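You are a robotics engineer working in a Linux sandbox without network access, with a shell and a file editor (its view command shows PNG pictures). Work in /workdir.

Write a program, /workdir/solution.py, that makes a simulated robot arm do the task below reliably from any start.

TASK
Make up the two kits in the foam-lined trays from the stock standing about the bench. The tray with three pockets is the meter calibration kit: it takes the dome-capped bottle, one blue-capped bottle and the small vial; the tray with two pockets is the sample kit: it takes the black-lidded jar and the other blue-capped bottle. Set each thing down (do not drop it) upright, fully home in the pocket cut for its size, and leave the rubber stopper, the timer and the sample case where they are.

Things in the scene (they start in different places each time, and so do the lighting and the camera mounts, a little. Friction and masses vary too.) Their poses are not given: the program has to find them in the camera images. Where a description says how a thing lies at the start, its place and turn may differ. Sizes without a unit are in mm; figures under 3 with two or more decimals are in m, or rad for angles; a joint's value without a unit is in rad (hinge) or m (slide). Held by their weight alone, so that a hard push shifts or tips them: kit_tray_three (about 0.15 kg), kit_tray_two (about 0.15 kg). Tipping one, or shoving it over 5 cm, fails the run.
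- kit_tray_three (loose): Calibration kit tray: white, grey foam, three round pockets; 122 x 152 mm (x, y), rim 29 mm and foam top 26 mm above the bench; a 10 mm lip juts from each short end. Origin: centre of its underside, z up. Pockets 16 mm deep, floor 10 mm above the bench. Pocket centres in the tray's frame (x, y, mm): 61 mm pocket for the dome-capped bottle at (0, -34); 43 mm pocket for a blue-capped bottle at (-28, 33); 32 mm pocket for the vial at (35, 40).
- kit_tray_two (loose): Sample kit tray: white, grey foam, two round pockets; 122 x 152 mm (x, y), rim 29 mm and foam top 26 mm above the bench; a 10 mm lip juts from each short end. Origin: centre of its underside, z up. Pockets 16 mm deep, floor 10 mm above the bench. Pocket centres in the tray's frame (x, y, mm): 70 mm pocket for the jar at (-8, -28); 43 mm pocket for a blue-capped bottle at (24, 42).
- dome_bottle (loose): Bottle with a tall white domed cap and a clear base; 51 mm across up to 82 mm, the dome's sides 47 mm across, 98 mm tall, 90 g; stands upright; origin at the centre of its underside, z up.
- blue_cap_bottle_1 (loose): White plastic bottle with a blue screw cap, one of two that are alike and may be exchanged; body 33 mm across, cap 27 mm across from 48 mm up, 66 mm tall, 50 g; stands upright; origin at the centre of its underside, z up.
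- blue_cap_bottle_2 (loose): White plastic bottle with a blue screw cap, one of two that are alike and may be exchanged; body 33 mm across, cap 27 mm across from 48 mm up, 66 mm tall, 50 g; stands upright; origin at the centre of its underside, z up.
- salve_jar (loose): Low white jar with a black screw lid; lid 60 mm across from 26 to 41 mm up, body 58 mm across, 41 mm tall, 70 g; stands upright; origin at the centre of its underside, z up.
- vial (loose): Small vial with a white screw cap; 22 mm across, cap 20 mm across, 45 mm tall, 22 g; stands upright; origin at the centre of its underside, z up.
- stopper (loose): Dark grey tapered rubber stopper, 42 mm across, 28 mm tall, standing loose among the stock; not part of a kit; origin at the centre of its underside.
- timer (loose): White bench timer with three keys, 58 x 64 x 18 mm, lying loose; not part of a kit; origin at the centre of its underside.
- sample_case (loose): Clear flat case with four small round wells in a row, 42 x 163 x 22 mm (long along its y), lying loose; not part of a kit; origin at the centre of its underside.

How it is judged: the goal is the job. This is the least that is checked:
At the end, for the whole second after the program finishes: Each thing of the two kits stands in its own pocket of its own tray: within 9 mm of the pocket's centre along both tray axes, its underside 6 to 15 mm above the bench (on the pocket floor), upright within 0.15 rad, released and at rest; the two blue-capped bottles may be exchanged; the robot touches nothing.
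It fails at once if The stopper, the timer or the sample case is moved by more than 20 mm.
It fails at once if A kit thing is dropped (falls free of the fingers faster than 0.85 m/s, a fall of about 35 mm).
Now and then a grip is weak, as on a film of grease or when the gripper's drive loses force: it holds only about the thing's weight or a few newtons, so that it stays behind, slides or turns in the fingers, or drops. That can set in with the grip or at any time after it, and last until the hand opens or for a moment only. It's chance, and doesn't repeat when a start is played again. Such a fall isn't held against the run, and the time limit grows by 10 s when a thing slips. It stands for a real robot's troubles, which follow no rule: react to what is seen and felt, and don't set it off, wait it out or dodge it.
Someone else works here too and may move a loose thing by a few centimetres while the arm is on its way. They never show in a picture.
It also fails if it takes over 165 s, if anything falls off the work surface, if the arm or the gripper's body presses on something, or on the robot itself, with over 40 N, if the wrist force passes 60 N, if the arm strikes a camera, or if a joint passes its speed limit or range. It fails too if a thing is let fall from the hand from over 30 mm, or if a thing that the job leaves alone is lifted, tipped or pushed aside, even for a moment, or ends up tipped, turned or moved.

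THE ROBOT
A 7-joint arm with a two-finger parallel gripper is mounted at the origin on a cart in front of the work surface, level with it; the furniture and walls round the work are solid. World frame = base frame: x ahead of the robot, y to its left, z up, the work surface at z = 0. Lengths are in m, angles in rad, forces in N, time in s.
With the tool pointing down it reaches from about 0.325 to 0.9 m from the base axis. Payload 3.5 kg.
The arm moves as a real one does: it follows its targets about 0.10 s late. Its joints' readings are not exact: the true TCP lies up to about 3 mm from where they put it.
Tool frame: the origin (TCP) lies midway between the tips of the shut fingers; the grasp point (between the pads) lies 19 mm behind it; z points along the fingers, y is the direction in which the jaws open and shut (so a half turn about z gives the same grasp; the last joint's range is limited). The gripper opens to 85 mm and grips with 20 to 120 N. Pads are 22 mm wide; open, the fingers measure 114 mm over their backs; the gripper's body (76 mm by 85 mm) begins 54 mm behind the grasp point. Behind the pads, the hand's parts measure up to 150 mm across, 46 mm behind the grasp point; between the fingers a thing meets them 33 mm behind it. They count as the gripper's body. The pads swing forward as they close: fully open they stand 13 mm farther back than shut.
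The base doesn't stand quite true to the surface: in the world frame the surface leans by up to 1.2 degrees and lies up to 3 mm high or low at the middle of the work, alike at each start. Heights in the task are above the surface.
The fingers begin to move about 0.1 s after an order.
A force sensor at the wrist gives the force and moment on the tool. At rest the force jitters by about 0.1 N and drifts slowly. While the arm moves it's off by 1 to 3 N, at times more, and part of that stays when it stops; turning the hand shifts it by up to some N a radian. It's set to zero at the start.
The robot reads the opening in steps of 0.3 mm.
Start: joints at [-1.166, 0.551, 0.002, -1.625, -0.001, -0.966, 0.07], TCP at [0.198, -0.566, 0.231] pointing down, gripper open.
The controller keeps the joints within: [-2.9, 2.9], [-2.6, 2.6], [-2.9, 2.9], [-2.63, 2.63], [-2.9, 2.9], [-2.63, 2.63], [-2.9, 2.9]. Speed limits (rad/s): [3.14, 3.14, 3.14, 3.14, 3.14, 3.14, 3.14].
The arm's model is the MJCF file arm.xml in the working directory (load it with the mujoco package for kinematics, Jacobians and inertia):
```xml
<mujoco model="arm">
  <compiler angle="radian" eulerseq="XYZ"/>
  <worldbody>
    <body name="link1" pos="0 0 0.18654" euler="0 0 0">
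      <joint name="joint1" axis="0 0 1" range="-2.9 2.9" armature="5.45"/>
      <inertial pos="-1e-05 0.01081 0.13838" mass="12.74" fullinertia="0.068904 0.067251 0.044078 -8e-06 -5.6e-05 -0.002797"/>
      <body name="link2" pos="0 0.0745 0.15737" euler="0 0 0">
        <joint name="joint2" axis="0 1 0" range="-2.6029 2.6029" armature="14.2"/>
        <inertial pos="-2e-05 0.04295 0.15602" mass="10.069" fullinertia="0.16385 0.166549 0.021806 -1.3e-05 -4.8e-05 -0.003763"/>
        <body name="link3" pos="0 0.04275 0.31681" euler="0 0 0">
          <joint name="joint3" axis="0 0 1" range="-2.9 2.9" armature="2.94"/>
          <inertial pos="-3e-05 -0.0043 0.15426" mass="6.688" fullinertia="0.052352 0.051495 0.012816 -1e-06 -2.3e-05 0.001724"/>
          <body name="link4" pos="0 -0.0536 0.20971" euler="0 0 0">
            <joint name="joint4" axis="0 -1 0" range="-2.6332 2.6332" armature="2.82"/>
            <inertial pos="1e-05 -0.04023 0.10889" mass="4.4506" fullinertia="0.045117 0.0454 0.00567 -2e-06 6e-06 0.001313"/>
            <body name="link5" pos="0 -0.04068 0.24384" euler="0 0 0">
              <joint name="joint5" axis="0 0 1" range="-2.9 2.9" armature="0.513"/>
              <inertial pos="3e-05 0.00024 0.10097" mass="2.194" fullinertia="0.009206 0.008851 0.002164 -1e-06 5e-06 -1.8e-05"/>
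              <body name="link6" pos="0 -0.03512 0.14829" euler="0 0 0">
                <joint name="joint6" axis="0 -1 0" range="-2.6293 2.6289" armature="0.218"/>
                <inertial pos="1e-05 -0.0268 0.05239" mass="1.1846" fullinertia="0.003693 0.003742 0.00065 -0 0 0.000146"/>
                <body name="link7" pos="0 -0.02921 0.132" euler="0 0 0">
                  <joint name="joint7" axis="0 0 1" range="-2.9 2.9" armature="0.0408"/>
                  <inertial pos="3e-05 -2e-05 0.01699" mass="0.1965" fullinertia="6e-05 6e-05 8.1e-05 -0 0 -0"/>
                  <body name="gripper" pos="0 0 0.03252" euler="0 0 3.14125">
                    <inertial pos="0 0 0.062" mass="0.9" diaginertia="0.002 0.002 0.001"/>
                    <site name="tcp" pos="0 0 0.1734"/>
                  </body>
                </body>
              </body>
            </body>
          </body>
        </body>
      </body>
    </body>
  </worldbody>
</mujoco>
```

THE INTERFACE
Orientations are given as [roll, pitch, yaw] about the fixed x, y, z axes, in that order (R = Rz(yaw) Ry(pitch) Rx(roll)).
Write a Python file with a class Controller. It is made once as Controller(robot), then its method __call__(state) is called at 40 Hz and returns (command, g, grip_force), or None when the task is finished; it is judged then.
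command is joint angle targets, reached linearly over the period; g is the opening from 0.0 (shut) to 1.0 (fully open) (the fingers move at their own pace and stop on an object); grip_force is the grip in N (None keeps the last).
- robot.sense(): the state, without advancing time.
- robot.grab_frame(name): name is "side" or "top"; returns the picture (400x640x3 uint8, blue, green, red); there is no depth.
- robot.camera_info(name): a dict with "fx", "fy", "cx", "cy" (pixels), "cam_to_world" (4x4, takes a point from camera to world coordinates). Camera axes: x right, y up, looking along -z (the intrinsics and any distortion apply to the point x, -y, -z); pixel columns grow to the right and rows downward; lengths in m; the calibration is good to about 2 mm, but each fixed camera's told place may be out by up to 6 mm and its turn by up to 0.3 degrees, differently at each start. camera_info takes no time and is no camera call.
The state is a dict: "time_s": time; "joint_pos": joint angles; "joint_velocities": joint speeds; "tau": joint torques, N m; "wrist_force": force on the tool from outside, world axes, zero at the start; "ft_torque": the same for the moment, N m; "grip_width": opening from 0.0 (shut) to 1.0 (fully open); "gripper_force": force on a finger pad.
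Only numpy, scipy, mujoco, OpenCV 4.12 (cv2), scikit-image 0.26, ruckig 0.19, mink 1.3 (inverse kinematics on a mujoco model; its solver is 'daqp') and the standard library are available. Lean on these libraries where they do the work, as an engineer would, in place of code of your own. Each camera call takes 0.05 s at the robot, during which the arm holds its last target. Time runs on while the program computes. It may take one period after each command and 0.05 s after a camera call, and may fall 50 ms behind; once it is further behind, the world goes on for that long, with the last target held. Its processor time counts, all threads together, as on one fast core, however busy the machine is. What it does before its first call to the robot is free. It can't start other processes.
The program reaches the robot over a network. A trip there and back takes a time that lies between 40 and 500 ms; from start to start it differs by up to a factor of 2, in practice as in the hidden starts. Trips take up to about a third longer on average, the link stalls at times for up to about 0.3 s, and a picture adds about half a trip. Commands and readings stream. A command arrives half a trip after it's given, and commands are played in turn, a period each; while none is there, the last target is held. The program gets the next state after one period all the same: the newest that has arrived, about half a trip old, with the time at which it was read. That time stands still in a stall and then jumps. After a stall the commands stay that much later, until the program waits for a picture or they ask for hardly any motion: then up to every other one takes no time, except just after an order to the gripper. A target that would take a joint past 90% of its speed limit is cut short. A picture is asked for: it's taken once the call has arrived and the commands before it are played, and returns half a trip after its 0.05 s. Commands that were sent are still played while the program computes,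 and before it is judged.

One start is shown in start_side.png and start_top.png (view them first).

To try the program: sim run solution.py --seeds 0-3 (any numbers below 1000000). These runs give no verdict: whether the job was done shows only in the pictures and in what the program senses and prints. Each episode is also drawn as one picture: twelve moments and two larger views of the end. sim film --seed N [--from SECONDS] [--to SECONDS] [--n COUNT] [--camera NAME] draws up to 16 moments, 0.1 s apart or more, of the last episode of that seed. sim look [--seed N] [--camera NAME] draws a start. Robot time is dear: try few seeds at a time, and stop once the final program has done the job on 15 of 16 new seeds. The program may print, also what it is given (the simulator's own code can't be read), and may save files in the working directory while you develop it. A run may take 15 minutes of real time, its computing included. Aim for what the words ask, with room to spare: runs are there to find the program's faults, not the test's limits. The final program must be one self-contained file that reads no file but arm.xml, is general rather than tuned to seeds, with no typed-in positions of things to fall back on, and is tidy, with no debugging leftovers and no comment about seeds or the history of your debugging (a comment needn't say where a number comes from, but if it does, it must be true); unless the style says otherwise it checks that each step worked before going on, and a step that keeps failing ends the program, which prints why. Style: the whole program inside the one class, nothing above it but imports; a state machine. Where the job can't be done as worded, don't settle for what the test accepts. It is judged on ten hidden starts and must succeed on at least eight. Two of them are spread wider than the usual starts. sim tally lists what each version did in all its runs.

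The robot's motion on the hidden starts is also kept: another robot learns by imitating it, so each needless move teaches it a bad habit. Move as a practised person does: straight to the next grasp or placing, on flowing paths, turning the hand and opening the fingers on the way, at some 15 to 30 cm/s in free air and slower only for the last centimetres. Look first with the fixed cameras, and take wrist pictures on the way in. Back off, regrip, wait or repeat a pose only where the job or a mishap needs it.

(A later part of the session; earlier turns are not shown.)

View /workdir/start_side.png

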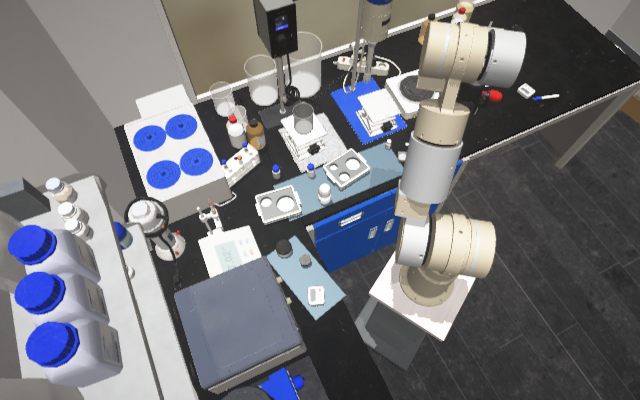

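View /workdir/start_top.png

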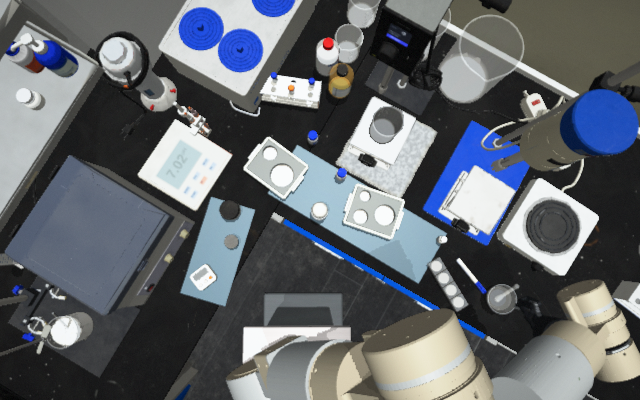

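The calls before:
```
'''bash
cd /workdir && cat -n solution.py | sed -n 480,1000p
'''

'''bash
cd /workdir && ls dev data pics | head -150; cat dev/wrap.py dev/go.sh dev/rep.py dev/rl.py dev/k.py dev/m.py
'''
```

```text
   480	        # Boxes with rounded corners: half length, half width, corner radius, underside above the TCP.
   481	        boxes = [(0.012, opening / 2 + 0.016, 0, 0.0), (0.018, opening / 2 + 0.028, 0, 0.035), (0.02, 0.075, 0, 0.058),
   482	                 (0.0, 0.005, 0.040, 0.070)]
   483	        if loaded:
   484	            load = self.KINDS[self.thing.kind]
   485	            boxes.append((0, 0, load.radius, -load.grip - self.slack))
   486	        gap = np.full(len(poses), 0.1)
   487	        for half_x, half_y, corner, underside in boxes:
   488	            beside = np.hypot(np.maximum(x - half_x, 0), np.maximum(y - half_y, 0)) - corner - obstacles[:, 2]
   489	            above = poses[:, 2:3] + underside - obstacles[:, 3]
   490	            gap = np.minimum(gap, np.maximum(beside, above).min(1, initial=0.1))
   491	        return gap
   492	
   493	    def _turns_at(self, pose, height):
   494	        """Hand poses at a place, for every yaw that leaves the last joint some range."""
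   495	        yaws = np.arctan2(pose[1], pose[0]) + np.linspace(np.interp(np.hypot(*pose[:2]), [0.35, 0.55], [-0.7, -1.5]), 2.6, 41)
   496	        return np.c_[np.tile([pose[0], pose[1], self._bench(pose) + height], (len(yaws), 1)), yaws]
   497	
   498	    def _goal(self, pose, height, opening, obstacles):
   499	        """The hand pose at a place: room for the fingers first, then little turning and an open line of sight."""
   500	        poses = self._turns_at(pose, height)
   501	        sight = pose[:2] - self.mount["side"][:2, 3]
   502	        merit = (np.minimum(self._clearance(poses, opening, obstacles), 0.018)
   503	                 - 0.003 * abs(poses[:, 3] - self.hand[3])
   504	                 - 0.004 * np.sin(poses[:, 3] - np.arctan2(sight[1], sight[0])) ** 2)
   505	        return poses[merit.argmax()]
   506	
   507	    def _next_job(self):
   508	        """The first (thing, pocket) of the order of work with the least travel that leaves the hand room."""
   509	        loose = [thing for thing in self.things if not thing.slot]
   510	        taken = [thing.slot for thing in self.things]
   511	        slots = [(tray, i) for tray, pockets in self.TRAYS.items() for i in range(len(pockets)) if (tray, i) not in taken]
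   512	        jobs = [(thing, slot) for thing in loose for slot in slots if self.TRAYS[slot[0]][slot[1]][0] == thing.kind]
   513	        fixed = np.vstack([self._obstacles(stock=False)] + [self._thing_disc(t) for t in self.things if t.slot])
   514	        ends, room = [], []
   515	        for thing, slot in jobs:
   516	            kind = self.KINDS[thing.kind]
   517	            ends.append((thing.pose[:2], self._pocket(slot)[:2]))
   518	            pick, put = self._turns_at(thing.pose, kind.grip), self._turns_at(ends[-1][1], self.FLOOR + kind.grip)
   519	            wide, narrow = self._reach_opening(kind), self._release_opening(kind)
   520	            room.append(SimpleNamespace(
   521	                fixed=self._clearance(pick, wide, fixed),
   522	                pick=[self._clearance(pick, wide, self._thing_disc(other)) for other, _ in jobs],
   523	                put=[self._clearance(put, narrow, self._thing_disc(*job)) for job in jobs]))
   524	
   525	        def cost(order):
   526	            total, here = 0.0, self.hand[:2]
   527	            for n, job in enumerate(order):
   528	                pick = np.min([room[job].fixed] + [room[job].pick[later] for later in order[n + 1:]], 0).max()
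   529	                put = np.min([room[job].put[earlier] for earlier in order[:n]], 0).max() if n else 1.0
   530	                total += np.linalg.norm(ends[job][0] - here) + np.linalg.norm(ends[job][1] - ends[job][0])
   531	                total += 60 * (max(0.0, 0.012 - pick) + max(0.0, 0.012 - put))
   532	                here = ends[job][1]
   533	            return total
   534	
   535	        plans = [plan for plan in itertools.combinations(range(len(jobs)), len(loose))
   536	                 if len({id(jobs[j][0]) for j in plan}) == len({jobs[j][1] for j in plan}) == len(loose)]
   537	        return jobs[min((order for plan in plans for order in itertools.permutations(plan)), key=cost)[0]]
   538	
   539	    def _path_to(self, thing):
   540	        """The way of the open fingers to their place round a thing."""
   541	        kind = self.KINDS[thing.kind]
   542	        opening = self._reach_opening(kind)
   543	        goal = self._goal(thing.pose, kind.grip, opening, self._obstacles(without=thing))
   544	        discs = self._obstacles()
   545	        under = discs[np.linalg.norm(discs[:, :2] - self.hand[:2], axis=1) < 0.02]
   546	        rise = max(0.0, under[:, 3].max(initial=0.0) + 0.008 - self.hand[2])
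   547	        return self._route(goal, kind.height - kind.grip + 0.015, rise, opening)
   548	
   549	    def _lift(self):
   550	        """How far the hand goes straight up with a load, so that one left behind is not dragged over."""
   551	        kind = self.KINDS[self.thing.kind]
   552	        rise = max(0.0, self._bench(self.hand) + kind.height - self.hand[2])
   553	        return max(rise, 0.008) if self.hand[2] - kind.grip - self.slack < self._bench(self.hand) + self.RIM + 0.008 else rise
   554	
   555	    def _route(self, goal, drop, rise, opening, loaded=False):
   556	        """The lowest arch to `goal` that clears the obstacles; it starts with `rise` and ends with `drop`, both upright.
   557	
   558	        Where it can, it also leaves the loose things room to be shifted while the arm is on its way.
   559	        """
   560	        start, held = self.hand, self.thing if loaded else None
   561	        obstacles = self._obstacles(without=held)
   562	        shifted = np.vstack([np.zeros((0, 4))] + [self._thing_disc(thing) + (0, 0, 0.025, 0) for thing in self.things
   563	                                                  if not thing.slot and thing is not self.thing])
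   564	        low_start, low_goal = start[2] + rise, goal[2] + drop
   565	        length = max(np.linalg.norm(goal[:2] - start[:2]), 1e-3)
   566	        share = (1 - np.cos(np.linspace(0, np.pi, 61))) / 2
   567	        from_ends = np.minimum(share, 1 - share)[::2] * length
   568	        track = self._track(start[:2], goal[:2], share, loaded)
   569	        best = (-np.inf, None)
   570	        for extra, (corner, turning) in itertools.product((0.02, 0.04, 0.06, 0.09, 0.13, 0.18, 0.24),
   571	                                                         ((0.16, (0, 1)), (0.06, (0, 0.6)), (0.06, (0.4, 1)))):
   572	            apex = max(low_start + extra - (0.0 if rise else 0.02), low_goal + (extra if drop else extra - 0.02))
   573	            up = min(corner / length, 0.5)
   574	            down = up if apex > low_start else min(2.5 * corner / length, 1.0)
   575	            z = (apex - (apex - low_start) * (1 - np.sqrt(np.minimum(share / up, 1))) ** 2
   576	                 - (apex - low_goal) * (1 - np.sqrt(np.minimum((1 - share) / down, 1))) ** 2)
   577	            turned = (1 - np.cos(np.interp(share, turning, (0, np.pi)))) / 2
   578	            arch = np.c_[track, z, start[3] + (goal[3] - start[3]) * turned]
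   579	            shortfall = 0.0
   580	            for discs, room, weight in ((obstacles, 0.022, 10.0), (shifted, 0.008, 1.0)):
   581	                gaps = self._clearance(arch[::2], opening, discs, loaded)
   582	                at_ends = np.minimum(np.where(share[::2] < 0.5, gaps[0], gaps[-1]), 0.01) - 0.002
   583	                shortfall += weight * max(0.0, (np.minimum(room, at_ends + 0.2 * from_ends) - gaps).max())
   584	            if -shortfall - 0.05 * extra > best[0]:
   585	                best = (-shortfall - 0.05 * extra, arch)
   586	            if -0.05 * extra <= best[0]:
   587	                break
   588	        return self._line(start, *best[1], goal)
   589	
   590	    def _track(self, start, end, share, loaded):
   591	        """The line between two places, bowed away from the base as far as reach needs, and with a load as far
   592	        as it takes to stay over the bench."""
   593	        outward = (start + end) / np.linalg.norm(start + end)
   594	        for bow in np.arange(0.0, 0.3, 0.01):
   595	            track = start + np.outer(share, end - start) + np.outer(4 * share * (1 - share), bow * outward)
   596	            reach = np.linalg.norm(track, axis=1)
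   597	            inside = [cv2.pointPolygonTest(np.float32(self.WORK_AREA), tuple(point), True) for point in track[::6]]
   598	            over_bench = not loaded or bow > 0.1 or min(inside) > min(inside[0], inside[-1], 0.01) - 0.005
   599	            if reach.min() > min(0.40, reach[0], reach[-1]) - 0.002 and over_bench:
   600	                break
   601	        return track
   602	
   603	    @staticmethod
   604	    def _line(*poses):
   605	        """A path through hand poses, in even steps of about 2 mm."""
   606	        poses = np.array(poses)
   607	        along = np.r_[0, np.cumsum(np.linalg.norm(np.diff(poses, axis=0) * (1, 1, 1, 0.05), axis=1) + 1e-9)]
   608	        marks = np.linspace(0, along[-1], int(along[-1] / 0.002) + 5)
   609	        return np.stack([np.interp(marks, along, column) for column in poses.T], 1)
   610	
   611	    def _viewpoint(self, path, thing):
   612	        """The last point of a path from which a camera still sees the thing well, and that camera."""
   613	        kind = self.KINDS[thing.kind]
   614	        ring = self._ring(kind.radius + 0.008, 0.0)[0]
   615	        points = self._place(thing.pose[None], np.vstack([ring, ring + (0, 0, kind.height)]))
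   616	        above = np.flatnonzero(path[:, 2] > self._bench(thing.pose) + kind.height + 0.025)
   617	        last = above[-1] if len(above) else 0
   618	        self.trial_arm.update(self.arm.q)
   619	        options = []
   620	        for n, stop in enumerate(range(last, max(-1, last - 70), -10)):
   621	            self._solve(self.trial_arm, path[stop], self.ELBOW_LEAN, 3 if n else 10)
   622	            for cam in self.CAMERAS:
   623	                seen = self._sample(self._open_view(cam, self.trial_arm.q), self._project(cam, points)).mean()
   624	                options.append((min(seen, 0.9) - 0.05 * n, stop, cam))
   625	            if max(options)[0] >= 0.85 - 0.05 * n:
   626	                break
   627	        return max(options)[1:]
   628	
   629	    # ------------------------------------------------------------------ geometry
   630	
   631	    @staticmethod
   632	    def _turn(xy, angle):
   633	        cos, sin = np.cos(angle), np.sin(angle)
   634	        return np.stack([cos * xy[..., 0] - sin * xy[..., 1], sin * xy[..., 0] + cos * xy[..., 1]], -1)
   635	
   636	    @staticmethod
   637	    def _fill(outline, step):
   638	        """Poses on a grid that covers a polygon."""
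   639	        corner = np.min(outline, 0)
   640	        cells = np.int32(np.round((outline - corner) / step))
   641	        rows, columns = np.nonzero(cv2.fillPoly(np.zeros(cells.max(0)[::-1] + 1, np.uint8), [cells], 1))
   642	        return np.c_[corner + step * np.c_[columns, rows], np.zeros(len(rows))]
   643	
   644	    def _discs(self, places, radius, height):
   645	        return np.c_[places[:, :2], np.full(len(places), radius), self._bench(places) + height]
   646	
   647	    @staticmethod
   648	    def _ring(radius, height, count=16):
   649	        """Points and tangents round a level circle."""
   650	        angles = np.linspace(0, 2 * np.pi, count, endpoint=False)
   651	        cos, sin = np.cos(angles), np.sin(angles)
   652	        return np.c_[radius * cos, radius * sin, np.full(count, height)], np.c_[-sin, cos, np.zeros(count)]
   653	
   654	    def _cylinder(self, start, end, radius):
   655	        axis = np.subtract(end, start)
   656	        ring = Rotation.align_vectors([axis], [(0, 0, 1)])[0].apply(self._ring(radius, 0.0, 12)[0])
   657	        return np.vstack([ring + start, ring + end])
   658	
   659	    @staticmethod
   660	    def _grid(pose, span, step, turn=0.0, turn_step=1.0):
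   661	        shifts, turns = np.arange(-span, span + 1e-9, step), np.arange(-turn, turn + 1e-9, turn_step)
   662	        return pose + np.stack(np.meshgrid(shifts, shifts, turns), -1).reshape(-1, 3)
   663	
   664	    def _place(self, poses, points):
   665	        """World coordinates, per pose, of points given in a thing's frame."""
   666	        poses, points = poses.astype(np.float32), points.astype(np.float32)
   667	        xy = poses[:, None, :2] + self._turn(points[None, :, :2], poses[:, 2:3])
   668	        return np.dstack([xy, points[:, 2] + self._bench(xy)])
   669	
   670	    def _project(self, cam, points):
   671	        fx, fy, cx, cy = self.lens[cam]
   672	        camera = np.array([[fx, 0, -cx], [0, -fy, -cy], [0, 0, -1]]) @ np.linalg.inv(self.mount[cam])[:3]
   673	        pixels = cv2.perspectiveTransform(points.reshape(-1, 1, 3), camera)
   674	        return pixels.reshape(*points.shape[:-1], 2)
   675	
   676	    def _unproject(self, cam, pixels, height):
   677	        """Where the rays through pixels pass `height` above the bench."""
   678	        fx, fy, cx, cy = self.lens[cam]
   679	        rays = np.c_[(pixels[:, 0] - cx) / fx, (cy - pixels[:, 1]) / fy, -np.ones(len(pixels))] @ self.mount[cam][:3, :3].T
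   680	        eye = self.mount[cam][:3, 3]
   681	        depth = (self._bench(eye) + height - eye[2]) / (rays[:, 2] - rays[:, :2] @ self.BENCH_PLANE[1:])
   682	        return eye[:2] + rays[:, :2] * depth[:, None]
   683	
   684	    # ------------------------------------------------------------------ pictures and outlines
   685	
   686	    @staticmethod
   687	    def _sample(image, pixels):
   688	        return cv2.remap(image, pixels.astype(np.float32), None, cv2.INTER_LINEAR)
   689	
   690	    def _open_view(self, cam, joints):
   691	        """An image that is 0 where the arm is in the way and 1 elsewhere."""
   692	        self.data.qpos[:] = joints
   693	        mujoco.mj_kinematics(self.model, self.data)
   694	        view = np.ones((400, 640), np.uint8)
   695	        for body, points in self.arm_hulls:
   696	            world = self.data.xpos[body] + points @ self.data.xmat[body].reshape(3, 3).T
   697	            cv2.fillConvexPoly(view, cv2.convexHull(np.int32(self._project(cam, world).round())), 0)
   698	        return view
   699	
   700	    def _take_picture(self, cam):
   701	        """Keep a picture's colours and its edges, the latter evened out against shadow and contrast."""
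   702	        colour = self.robot.grab_frame(cam).astype(np.float32)
   703	        tone = cv2.GaussianBlur(cv2.sqrt(colour + 10), (0, 0), 0.5)
   704	        dx, dy = cv2.Scharr(tone, -1, 1, 0, scale=1 / 32), cv2.Scharr(tone, -1, 0, 1, scale=1 / 32)
   705	        xx, yy, xy = (cv2.transform(product, np.full((1, 3), 1 / 3)) for product in (dx * dx, dy * dy, dx * dy))
   706	        self.views[cam] = SimpleNamespace(colour=colour, edges=cv2.merge([xx - yy, 2 * xy, xx + yy]),
< truncated lines 228-294 >
...3	        colour = self.KINDS[name].colour
   774	        if colour == "blue":
   775	            fit = np.interp((blue - green) / (blue + 10), [0.18, 0.32], [0, 1]) * np.interp(blue, [50, 80], [0, 1])
   776	        elif colour == "black":
   777	            fit = np.interp(blue, [95, 130], [1, 0])
   778	        elif colour == "white":
   779	            fit = neutral * np.interp(green, [65, 110], [0, 1])
   780	        else:
   781	            fit = neutral * np.interp(green, [30, 50, 180, 220], [0, 1, 1, 0])
   782	        seen = self._sample(self.views[cam].open, pixels)
   783	        return ((fit * seen).sum(1) + 0.01) / (seen.sum(1) + 0.01)
   784	
   785	    def _score(self, name, poses, cams, seated=False, sharp=False):
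   786	        """How well a tray or thing at each pose explains the pictures: near 1 if well, near 0 if not."""
   787	        total = weight = 0.0
   788	        for cam in cams:
   789	            outline = self._outline(name, cam, poses.mean(0), seated)
   790	            fit, seen = self._edge_fit(cam, poses, outline, name in self.TRAYS, sharp)
   791	            total, weight = total + (fit * seen).mean(1), weight + seen.mean(1)
   792	            if name in self.KINDS:
   793	                total -= 0.5 * seen.mean(1) * (1 - self._colour_fit(cam, name, poses, seated))
   794	        return total / (0.8 * max(weight.max(), 0.4) + 0.2 * len(cams))
   795	
   796	    def _in_view(self, name, pose, cams, seated=False):
   797	        return max(self._edge_fit(cam, pose[None], self._outline(name, cam, pose, seated))[1].mean() for cam in cams)
   798	
   799	    def _best(self, name, poses, cams, seated=False, sharp=False):
   800	        scores = self._score(name, poses, cams, seated, sharp)
   801	        return poses[scores.argmax()], scores.max()
   802	
   803	    def _refine(self, name, pose, cams):
   804	        """The best pose close by, and its score."""
   805	        if name in self.TRAYS:
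   806	            grids = (0.004, 0.002, 0.04, 0.02), (0.0016, 0.0008, 0.01, 0.01), (0.0006, 0.0003, 0.004, 0.004)
   807	        else:
   808	            grids = (0.01, 0.002), (0.0016, 0.0008), (0.0006, 0.0003)
   809	        for grid in grids:
   810	            pose = self._best(name, self._grid(pose, *grid), cams, sharp=True)[0]
   811	        return pose, self._score(name, pose[None], cams)[0]
   812	
   813	    @staticmethod
   814	    def _peaks(poses, scores, count, apart):
   815	        for _ in range(count):
   816	            peak = poses[scores.argmax()]
   817	            scores = np.where(np.linalg.norm(poses[:, :2] - peak[:2], axis=1) < apart, -9.0, scores)
   818	            yield peak
   819	
   820	    # ------------------------------------------------------------------ calibrating and finding
   821	
   822	    def _plate_edge(self, cam, start, end):
   823	        """The pixels at the two ends of an edge of the base plate, or None if it does not show clearly."""
   824	        start, end = np.array(start), np.array(end)
   825	        length = np.linalg.norm(end - start)
   826	        outward = self._turn((end - start) / length, -np.pi / 2)
   827	        along, across = np.linspace(0, 1, int(length / 0.003)), np.arange(-0.026, 0.026, 0.0005)
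   828	        xy = (start + np.outer(along, end - start))[:, None] + np.outer(across, outward)
   829	        strips = self._sample(self.views[cam].colour, self._project(cam, np.dstack([xy, self._bench(xy)]))).mean(2)
   830	        first = (1 / (strips[:, 14:-6] + 20) - 1 / (strips[:, 6:-14] + 20)).argmax(1)
   831	        step = np.take_along_axis(strips, first[:, None] + np.arange(21), 1)
   832	        high, low = step[:, :2].mean(1), step[:, -2:].mean(1)
   833	        edge = across[first] + 0.0005 * ((step.sum(1) - 21 * low) / np.maximum(high - low, 1) - 0.5)
   834	        good = (high - low > 25) & (step.max(1) < high + 10)
   835	        if good.sum() >= 5:
   836	            slope, offset = siegelslopes(edge[good], along[good])
   837	            good &= abs(edge - offset - slope * along) < 0.0012
   838	        if good.sum() < 5:
   839	            return None
   840	        ends = along[good][[0, -1]]
   841	        xy = start + np.outer(ends, end - start) + np.outer(np.polyval(np.polyfit(along[good], edge[good], 1), ends), outward)
   842	        return self._project(cam, np.c_[xy, self._bench(xy)]), start, outward
   843	
   844	    def _calibrate_on_plate(self):
   845	        self.mount = dict(self.told_mount)
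   846	        self.plate = {cam: [(*edge, tolerance) for start, end, tolerance in self.PLATE_EDGES[cam]
   847	                            if (edge := self._plate_edge(cam, start, end))] for cam in self.CAMERAS}
   848	        self._adjust_mounts()
   849	
   850	    def _adjust_mounts(self, shared=None):
   851	        """Correct both mounts so that the plate is where it belongs and the `shared` pixels' rays meet on the foam."""
   852	        def residuals(errors):
   853	            parts = [errors]
   854	            for cam, error in zip(self.CAMERAS, errors.reshape(2, 6)):
   855	                mount = self.told_mount[cam].copy()
   856	                mount[:3, 3] += 0.003 * error[:3]
   857	                mount[:3, :3] = Rotation.from_rotvec(0.002 * error[3:]).as_matrix() @ mount[:3, :3]
   858	                self.mount[cam] = mount
   859	                for pixels, start, outward, tolerance in self.plate[cam]:
   860	                    off = (self._unproject(cam, pixels, 0.0) - start) @ outward
   861	                    parts.append([off.mean() / tolerance, (off[1] - off[0]) / (tolerance + 0.0002)])
   862	            if shared:
   863	                top, side = (self._unproject(cam, shared[cam], self.FOAM) for cam in self.CAMERAS)
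   864	                parts.append((top - side).ravel() / 0.0006)
   865	            return np.concatenate(parts)
   866	
   867	        residuals(least_squares(residuals, np.zeros(12), loss="soft_l1", f_scale=2.0, xtol=1e-3, ftol=1e-4).x)
   868	
   869	    def _rim_poses(self):
   870	        """Likely poses of trays, up to a half turn: where a thin white rectangle shows in the top picture."""
   871	        step, reach = 0.003, 32
   872	        low, high = np.min(self.WORK_AREA, 0) - 0.04, np.max(self.WORK_AREA, 0) + 0.04
   873	        xy = np.dstack(np.meshgrid(*map(np.arange, low, high, (step, step))))
   874	        plan = self._sample(self.views["top"].colour, self._project("top", np.dstack([xy, self._bench(xy) + self.RIM])))
   875	        ridges = cv2.morphologyEx(np.log(plan[..., 2] + 10), cv2.MORPH_TOPHAT, np.ones((5, 5), np.uint8))
   876	        ridges = np.minimum(ridges, 0.12)
   877	        corners = np.array([(1, 1), (1, -1), (-1, -1), (-1, 1)]) * np.add(self.FOAM_HALF, 0.003) / step
   878	        turns, fits = np.arange(0, np.pi, 0.06), []
   879	        for turn in turns:
   880	            rim = np.zeros((2 * reach + 1,) * 2, np.uint8)
   881	            cv2.polylines(rim, [np.int32(16 * (reach + self._turn(corners, turn)))], True, 1, shift=4)
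   882	            fits.append(cv2.filter2D(ridges, -1, np.float32(rim) / rim.sum()))
   883	        poses = np.dstack([xy, turns[np.argmax(fits, 0)]]).reshape(-1, 3)
   884	        return list(self._peaks(poses, np.max(fits, 0).ravel(), 4, 0.05))
   885	
   886	    def _find_trays(self):
   887	        """Find the trays, and tie the two cameras together on them. Names a missing one."""
   888	        shared = {cam: [] for cam in self.CAMERAS}
   889	        rims = [pose + (0, 0, turn) for pose in self._rim_poses() for turn in (0, np.pi)]
   890	        for name in self.TRAYS:
   891	            pose = max((self._best(name, self._grid(rim, 0.004, 0.002, 0.03, 0.03), ["top"]) for rim in rims),
   892	                       key=lambda found: found[1])[0]
   893	            pose, score = self._refine(name, pose, ["top"])
   894	            if score < self.MATCH:
   895	                return name + " tray"
   896	            self.trays[name] = pose
   897	            from_side = self._refine(name, self._best(name, self._grid(pose, 0.014, 0.002), ["side"])[0], ["side"])[0]
   898	            for cam, seen in zip(self.CAMERAS, (pose, from_side)):
   899	                shared[cam].append(self._project(cam, np.r_[seen[:2], self._bench(seen) + self.FOAM]))
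   900	        self._adjust_mounts({cam: np.array(pixels) for cam, pixels in shared.items()})
   901	        for name, pose in self.trays.items():
   902	            self.trays[name] = self._refine(name, pose, self.CAMERAS)[0]
   903	        return None
   904	
   905	    def _free_area(self, thing=None):
   906	        """The places of the work area that no tray, no clutter and no other known thing takes up."""
   907	        free = ~self.cluttered
   908	        for pose in self.trays.values():
   909	            free &= (abs(self._turn(self.area[:, :2] - pose[:2], -pose[2])) > np.add(self.TRAY_HALF, (0.005, -0.005))).any(1)
   910	        taken = [(other.pose, self.KINDS[other.kind].radius + 0.008) for other in [*self.things, self.stopper]
   911	                 if other and other is not thing]
   912	        if thing and len(thing.empty_grips) > 1:
   913	            taken += [(pose, 0.01) for pose in thing.empty_grips]
   914	        for pose, radius in taken:
   915	            free &= np.hypot(*(self.area[:, :2] - pose[:2]).T) > radius
   916	        return self.area[free]
   917	
   918	    def _search(self, name, places, cams=CAMERAS):
   919	        """The best pose among `places` for an upright thing, and its score."""
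   920	        for cam in cams:
   921	            places = places[self._colour_fit(cam, name, places) > 0.3] if len(places) else places
   922	        if not len(places):
   923	            return None, 0.0
   924	        ring = self._ring(*self.KINDS[name].circles[0])
   925	        roundness = sum(np.multiply(*self._edge_fit(cam, places, ring)).mean(1) for cam in cams)
   926	        rough = [self._best(name, self._grid(peak, 0.004, 0.002), cams) for peak in self._peaks(places, roundness, 8, 0.012)]
   927	        return self._refine(name, max(rough, key=lambda found: found[1])[0], cams)
   928	
   929	    def _find_stock(self):
   930	        """Find the kit things, the stopper and whatever else lies about. Names a missing thing."""
   931	        self.things, self.stopper = [], None
   932	        self._mark_timer()
   933	        for name in ("blue", "blue", "dome", "jar", "stopper", "vial"):
   934	            if name == "vial":
   935	                self._find_clutter()
   936	            pose, score = self._search(name, self._free_area())
   937	            thing = SimpleNamespace(kind=name, pose=pose, slot=None, checked=False, missing=False, empty_grips=[])
   938	            if name == "stopper":
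   939	                self.stopper = thing if score >= self.MATCH else None
   940	            elif score < 0.75 * self.MATCH:
   941	                return name
   942	            else:
   943	                self.things.append(thing)
   944	        return None
   945	
   946	    def _mark_timer(self):
   947	        """Keep the search away from the timer, which is known by its orange key."""
   948	        blue, green, red = cv2.split(self.views["top"].colour)
   949	        key = np.uint8((red > 100) & (red - blue > 0.35 * red) & (red - green > 0.15 * red))
   950	        near = cv2.dilate(key, cv2.getStructuringElement(cv2.MORPH_ELLIPSE, (21, 21)))
   951	        self.cluttered = self._under(near)
   952	
   953	    def _under(self, mask):
   954	        """The places of the work area where something low would show within a mask on the top picture."""
   955	        levels = np.array([[0, 0, 0.02], [0, 0, 0.045]])
   956	        return self._sample(mask, self._project("top", self._place(self.area, levels))).any(1)
   957	
   958	    def _find_clutter(self):
   959	        """Mark what is pale, wider than the vial and no part of a kit (the timer, the sample case) as a low obstacle."""
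   960	        blue, _, red = cv2.split(self.views["top"].colour)
   961	        pale = np.uint8((red > 75) & (red > 0.88 * blue))
   962	        known = [self._place(pose[None], np.array(list(itertools.product(*zip(np.negative(self.TRAY_HALF), self.TRAY_HALF),
   963	                                                                         (0.0, self.RIM))))) for pose in self.trays.values()]
   964	        for thing in filter(None, [*self.things, self.stopper]):
   965	            kind = self.KINDS[thing.kind]
   966	            known.append(self._place(thing.pose[None], self._cylinder((0, 0, 0), (0, 0, kind.height), kind.radius + 0.004)))
   967	        for points in known:
   968	            cv2.fillConvexPoly(pale, cv2.convexHull(np.int32(self._project("top", points).round())), 0)
   969	        pale = cv2.morphologyEx(pale, cv2.MORPH_CLOSE, np.ones((3, 3), np.uint8))
   970	        pale = cv2.morphologyEx(pale, cv2.MORPH_OPEN, cv2.getStructuringElement(cv2.MORPH_ELLIPSE, (11, 11)))
   971	        self.cluttered = self._under(cv2.dilate(pale, np.ones((3, 3), np.uint8)))
   972	        self.clutter = self._discs(self.area[self.cluttered][::3], 0.003, 0.022)
   973	
   974	    def _seen_seated(self, thing, pocket, cams):
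   975	        return self._best(thing.kind, self._grid(pocket, 0.0045, 0.0015), cams, seated=True)[1] > self.MATCH
   976	
   977	    def _find_again(self, thing, near):
   978	        """Look for a thing in the free pockets of its size, then near a place, then all over the bench."""
   979	        taken = [other.slot for other in self.things if other is not thing]
   980	        for tray, pockets in self.TRAYS.items():
   981	            for slot in [(tray, i) for i, pocket in enumerate(pockets) if pocket[0] == thing.kind]:
   982	                if slot not in taken and self._seen_seated(thing, self._pocket(slot), self.CAMERAS):
   983	                    thing.pose, thing.slot, thing.checked = self._pocket(slot), slot, True
   984	                    return True
   985	        places = self._free_area(thing)
   986	        for radius, least in ((0.05, 0.85 * self.MATCH), (2.0, 1.15 * self.MATCH)):
   987	            pose, score = self._search(thing.kind, places[np.hypot(*(places[:, :2] - near[:2]).T) < radius])
   988	            if score >= least:
   989	                thing.pose, thing.slot, thing.missing = pose, None, False
   990	                return True
   991	        return False
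   992	
   993	    def _look(self, *cams):
   994	        """Take pictures, check what has been put in, and follow up what has been moved; True if something has."""
   995	        for cam in cams:
   996	            self._take_picture(cam)
   997	        self.just_looked = True
   998	        moved = [self._follow_tray(name, cams) for name in self.trays]
   999	        for thing in self.things:
  1000	            thing.pose = self._pocket(thing.slot) if thing.slot else thing.pose
```

```text
data:
all.pk
exp.pk
mo.pk
run0.pk
run1.pk
run10.pk
run11.pk
run12.pk
run13.pk
run14.pk
run15.pk
run16.pk
run17.pk
run18.pk
run19.pk
run2.pk
run20.pk
run21.pk
run22.pk
run23.pk
run3.pk
run4.pk
run5.pk
run6.pk
run7.pk
run8.pk
run9.pk
s000.npz
s001.npz
s002.npz
s003.npz
s004.npz
s005.npz
s006.npz
s007.npz
s008.npz
s009.npz
s010.npz
s011.npz
s012.npz
s013.npz
s014.npz
s015.npz
s016.npz
s017.npz
s018.npz
s019.npz
s020.npz
s021.npz
s022.npz
s023.npz

dev:
a.py
b.py
c.py
cal.py
cap.py
cm.py
d.py
dry.py
e.py
exp.py
exp_body.py
f.py
g.py
go.sh
h.py
i.py
j.py
k.py
l.py
logged.py
m.py
marg.py
mont.py
n.py
off.py
per.py
rep.py
rl.py
rn.py
tp.py
tr.py
wrap.py

pics:
a.png
b.png
dry0.png
dry1.png
dry10.png
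dry11.png
dry12.png
dry13.png
dry14.png
dry15.png
dry16.png
dry17.png
dry18.png
dry19.png
dry2.png
dry20.png
dry21.png
dry22.png
dry23.png
dry3.png
dry4.png
dry5.png
dry6.png
dry7.png
dry8.png
dry9.png
film_27_2.png
film_31_0.png
film_31_1.png
film_31_2.png
film_31_3.png
film_39_10.png
film_39_11.png
film_39_4.png
film_39_5.png
film_39_6.png
film_39_7.png
film_39_8.png
film_39_9.png
film_43_10.png
film_43_11.png
film_43_5.png
film_43_8.png
film_55_12.png
film_55_13.png
film_55_14.png
film_55_15.png
film_55_16.png
film_55_17.png
film_55_18.png
film_55_19.png
film_55_20.png
film_55_21.png
film_55_22.png
film_55_23.png
look_1.png
m0.png
m1.png
max_top.png
med_side.png
med_top.png
part_0_11.png

import pickle, time, traceback
Base=Controller
class Controller(Base):
    def __init__(s,robot):
        s.L=[];s.P=[];s.E=[]
        class R:
            def camera_info(_,n): return robot.camera_info(n)
            def sense(_): return robot.sense()
            def grab_frame(_,n):
                im=robot.grab_frame(n); s.P.append(dict(cam=n,im=im,q=s.arm.q.copy(),t=s.sensed['time_s'],state=s.state,opening=s.opening,
                   things=pickle.loads(pickle.dumps(s.things)),trays=dict(s.trays),cur=s.thing and [t is s.thing for t in s.things].index(True))); return im
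        Base.__init__(s,R())
    def _touch_down(s,e,*a,**k):
        r=yield from Base._touch_down(s,e,*a,**k)
        s.E.append(('touch',s.sensed['time_s'],s.thing.kind,s.thing.pose.copy(),s.hand.copy(),e,(s.hand[2],r)))
        return r
    def __call__(s,st):
        t=time.process_time()
        try: r=Base.__call__(s,st)
        except Exception: print(traceback.format_exc()); r=None
        s.L.append(dict(st,state=s.state,kind=s.thing and s.thing.kind,cmd=s.hand.copy(),tcp=s.tcp,qc=s.arm.q.copy(),op=s.opening,cpu=time.process_time()-t))
        if r is None:
            k=int(abs(s.told_mount['top'][0,3])*1e9)%1000000; print('KEY',k)
            pickle.dump(dict(L=s.L,P=s.P,E=s.E,lens=s.lens,told=s.told_mount,mount=s.mount,things=s.things,trays=s.trays),open('data/r%d.pk'%k,'wb'))
        elif len(s.L)%400==0 or s.state=='search' and len(s.L)%20==0:
            k=int(abs(s.told_mount['top'][0,3])*1e9)%1000000
            pickle.dump(dict(L=s.L,P=s.P,E=s.E,lens=s.lens,told=s.told_mount,mount=s.mount,things=s.things,trays=s.trays),open('data/r%d.pk'%k,'wb'))
            if len(s.L)==400: print('KEY',k)
        return r
cd /workdir; cat solution.py dev/wrap.py > dev/logged.py
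sim run dev/logged.py --seeds $1 | python -c "
import sys,re,os
for l in sys.stdin:
    m=re.match(r'seed (\d+)',l)
    if m: s=int(m[1])
    m=re.search(r'KEY (\d+)',l)
    if m:
        if os.path.exists(f'data/r{m[1]}.pk'): os.rename(f'data/r{m[1]}.pk',f'data/run{s}.pk')
    elif 'printed:' not in l: print(l.rstrip().replace('peaks (forces smoothed over 0.04 s; joint_speed as a share of its limit):',''))
"
import sys,pickle;sys.path.insert(0,'/workdir')
from cm import *
np.set_printoptions(precision=1,suppress=True,linewidth=200)
ims=[]
for s in sys.argv[1:]:
    D=pickle.load(open(f'data/run{s}.pk','rb'));L=D['L'];print('== seed',s,'max cpu',np.sort([l['cpu']*1e3 for l in L])[-8:])
    o='';prev=None
    for l in L:
        if l['state']!=prev:
            prev=l['state'];o+=('\n  '+str(l['kind']) if prev=='reach' else '')+' %s@%.1f'%(prev,l['time_s'])+('(w%.1f)'%(l['grip_width']*85) if prev in('carry','release','search') else '')
    print(o)
    for e in D['E']:
        t=e[1];pk=max(l['wrist_force'][2] for l in L if t-.5<l['time_s']<t+.6)
        print('  touch %.1f %s from'%(t,e[2]),e[3][:2]*1e3,'at',e[4][:2]*1e3,'yaw %.2f'%e[4][3],e[6] and 'dz %.1f'%((e[6][0]-e[5])*1e3),e[6][1]*1e3,'peak %.0f'%pk)
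    top=[p for p in D['P'] if p['cam']=='top'][-1];side=[p for p in D['P'] if p['cam']=='side'][-1]
    ims.append(np.hstack([cv2.resize(top['im'][100:320,170:470],None,fx=2,fy=2,interpolation=2),cv2.resize(side['im'][120:340,220:420],None,fx=2,fy=2,interpolation=2)]));cv2.putText(ims[-1],s,(5,25),0,1,(0,255,255),2)
if len(ims)%2: ims.append(ims[0]*0)
cv2.imwrite('pics/a.png',np.vstack([np.hstack(ims[i:i+2]) for i in range(0,len(ims),2)]))
import sys,pickle;sys.path.insert(0,'/workdir')
from cm import *; from solution import Controller
np.set_printoptions(precision=3,suppress=True,linewidth=200)
def ctl(s):
    D=pickle.load(open(f'/workdir/data/run{s}.pk','rb'))
    class R:
        def camera_info(_,n): return dict(zip(('fx','fy','cx','cy'),D['lens'][n]),cam_to_world=D['told'][n])
        def grab_frame(_,n): return _.im[n]
    r=R();r.im={};c=Controller(r);c.mount=dict(D['mount']);c.D=D;c.trays=dict(D['trays']);c.sensed=dict(time_s=0)
    def use(i):
        p=D['P'][i];r.im[p['cam']]=p['im'];c.arm.update(p['q']);c.things=p['things'];c._take_picture(p['cam']);return p
    c.use=use
    return c
def crop(c,cam,xy,n=40,z=6,outl=()):
    u=np.int32(c._project(cam,np.r_[xy[:2],.03]))-n//2;im=c.views[cam].colour.astype('u1').copy();im[c.views[cam].open==0,1]//=2
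    im=cv2.resize(cv2.getRectSubPix(im,(n+1,n+1),tuple(map(float,u+n//2)))[:n,:n],None,fx=z,fy=z,interpolation=0)
    for k,q,*se in outl:
        for v in (c._project(cam,c._place(q[None],c._outline(k,cam,q,*se)[0]))[0]-u+.5)*z: cv2.circle(im,tuple(np.int32(v)),1,(0,0,255),-1)
    return im
from rl import *; import glob
S={};O=[]
for s in [0,1,2,3,4,5,6,7,9,10,11,12,13,14,15,17,19,20,21,22,23]:
    c=ctl(s);D=c.D;fin=D['things'];yaw={}
    for i,p in enumerate(D['P']):
        if i<1: continue
        c.use(i);cam=p['cam']
        for n,t in enumerate(p['things'] or fin):
            slot=fin[n].slot
            if not slot: continue
            q=c._pocket(slot);filled=bool(p['things']) and t.slot is not None
            if not filled and any(o.slot==slot for o in p['things']): continue
            if c._in_view(t.kind,q,[cam],True)<.9 or p['state']=='insert': continue
            b,sc=c._best(t.kind,c._grid(q,.0045,.0015),[cam],seated=True)
            eye=c.mount[cam][:3,3];aw=(q[:2]-eye[:2]);aw/=np.linalg.norm(aw);pts,tg=c._ring(c.TRAYS[slot[0]][slot[1]][3],c.FLOOR,48);k=pts[:,:2]@aw>.75*np.linalg.norm(pts[0,:2])
            em=c._edge_fit(cam,c._grid(q,.0015,.0015),(pts[k],tg[k]),signed=True)[0].mean(1).max()
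            S.setdefault((t.kind,cam,filled),[]).append((sc,em))
            if filled and t.kind in('blue','jar') and (cam=='top' or t.kind=='blue'):
                b=c._best(t.kind,c._grid(q,.007,.0005),[cam],seated=True,sharp=True)[0]
                e=[e for e in D['E'] if np.linalg.norm(e[4][:2]-q[:2])<.01][-1]
                O.append((s,n,t.kind=='jar',*q[:2],*(b-q)[:2]*1e3,e[4][3],*e[3][:2]))
for k in sorted(S):
    v=np.array(S[k]);print(k,len(v),'thing',np.percentile(v[:,0],[0,10,50,90,100]).round(2),'empty',np.percentile(v[:,1],[0,10,50,90,100]).round(2),'diff',np.percentile(v[:,0]-v[:,1],[0,10,50,90,100]).round(2))
O=np.array(O);M=np.array([np.median(O[(O[:,0]==s)&(O[:,1]==n)],0) for s,n in sorted({(a,b) for a,b in O[:,:2]})])
T=c._turn(M[:,5:7],-M[:,7]);print('world mean',M[:,5:7].mean(0),'tool x,y std',T.std(0),'max',abs(T).max(0),'radial',np.percentile(np.hypot(*T.T),[50,90,100]))
for lab,k in(('left tray',M[:,4]>-.08),('right tray',M[:,4]<-.08),('from left mat',M[:,9]>.15),('from right',M[:,9]<-.25)): print(lab,k.sum(),M[k,5:7].mean(0),M[k,5:7].std(0))
from rl import *
R=[]
for s in map(int,sys.argv[1:]):
    c=ctl(s);D=c.D;fin=D['things'];L=D['L'];O={}
    for i,p in enumerate(D['P']):
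        if i<2 or p['state']=='insert': continue
        c.use(i);cam=p['cam']
        for n,t in enumerate(p['things']):
            if not t.slot or t.kind in('vial','dome'): continue
            q=c._pocket(t.slot)
            if c._in_view(t.kind,q,[cam],True)<.9: continue
            b=c._best(t.kind,c._grid(q,.007,.0005),[cam],seated=True,sharp=True)[0]
            e=[e for e in D['E'] if np.linalg.norm(e[4][:2]-q[:2])<.01]
            if not e: continue
            e=e[-1];g=[l for l in L if l['state']=='grip' and l['time_s']<e[1]][-1]
            O.setdefault((n,cam),[]).append((s,cam=='side',t.kind=='jar',*(b[:2]-e[4][:2])*1e3,*e[4][[0,1,3]],*g['cmd'][[0,1,3]]))
    R+=[np.median(v,0) for v in O.values()]
R=np.array(R);print(len(R))
for k in(0,1):
  for j in(0,1): m=(R[:,1]==k)&(R[:,2]==j);print('side' if k else 'top','jar' if j else 'blue',m.sum(),R[m,3:5].mean(0),R[m,3:5].std(0))
def B(p,n):
    x,y=p[0]-.5,p[1];return np.array([[1,0,-y,x,y,x],[0,1,x,y,x,-y]])[:,:n]
for n in(0,2,4,6):
    A=[];Y=[]
    for r in R:
        xp,xg=np.array([np.cos(r[7]),np.sin(r[7])]),np.array([np.cos(r[10]),np.sin(r[10])]);aw=(r[5:7]-(.09,.63));aw/=np.linalg.norm(aw)
        A.append(np.c_[B(r[5:7],n)-np.outer(xp,xg@B(r[8:10],n)),aw*r[1]*r[2],aw*r[1]*(1-r[2])]);Y.append(r[3:5])
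    A=np.vstack(A);Y=np.concatenate(Y);x=np.linalg.lstsq(A,Y,rcond=None)[0];res=(Y-A@x).reshape(-1,2)
    print(n,x.round(1),'se',(res.std()*np.sqrt(np.diag(np.linalg.inv(A.T@A)))).round(1),'res',c._turn(res,-R[:,7]).std(0),np.percentile(np.hypot(*res.T),[50,90,100]))
```

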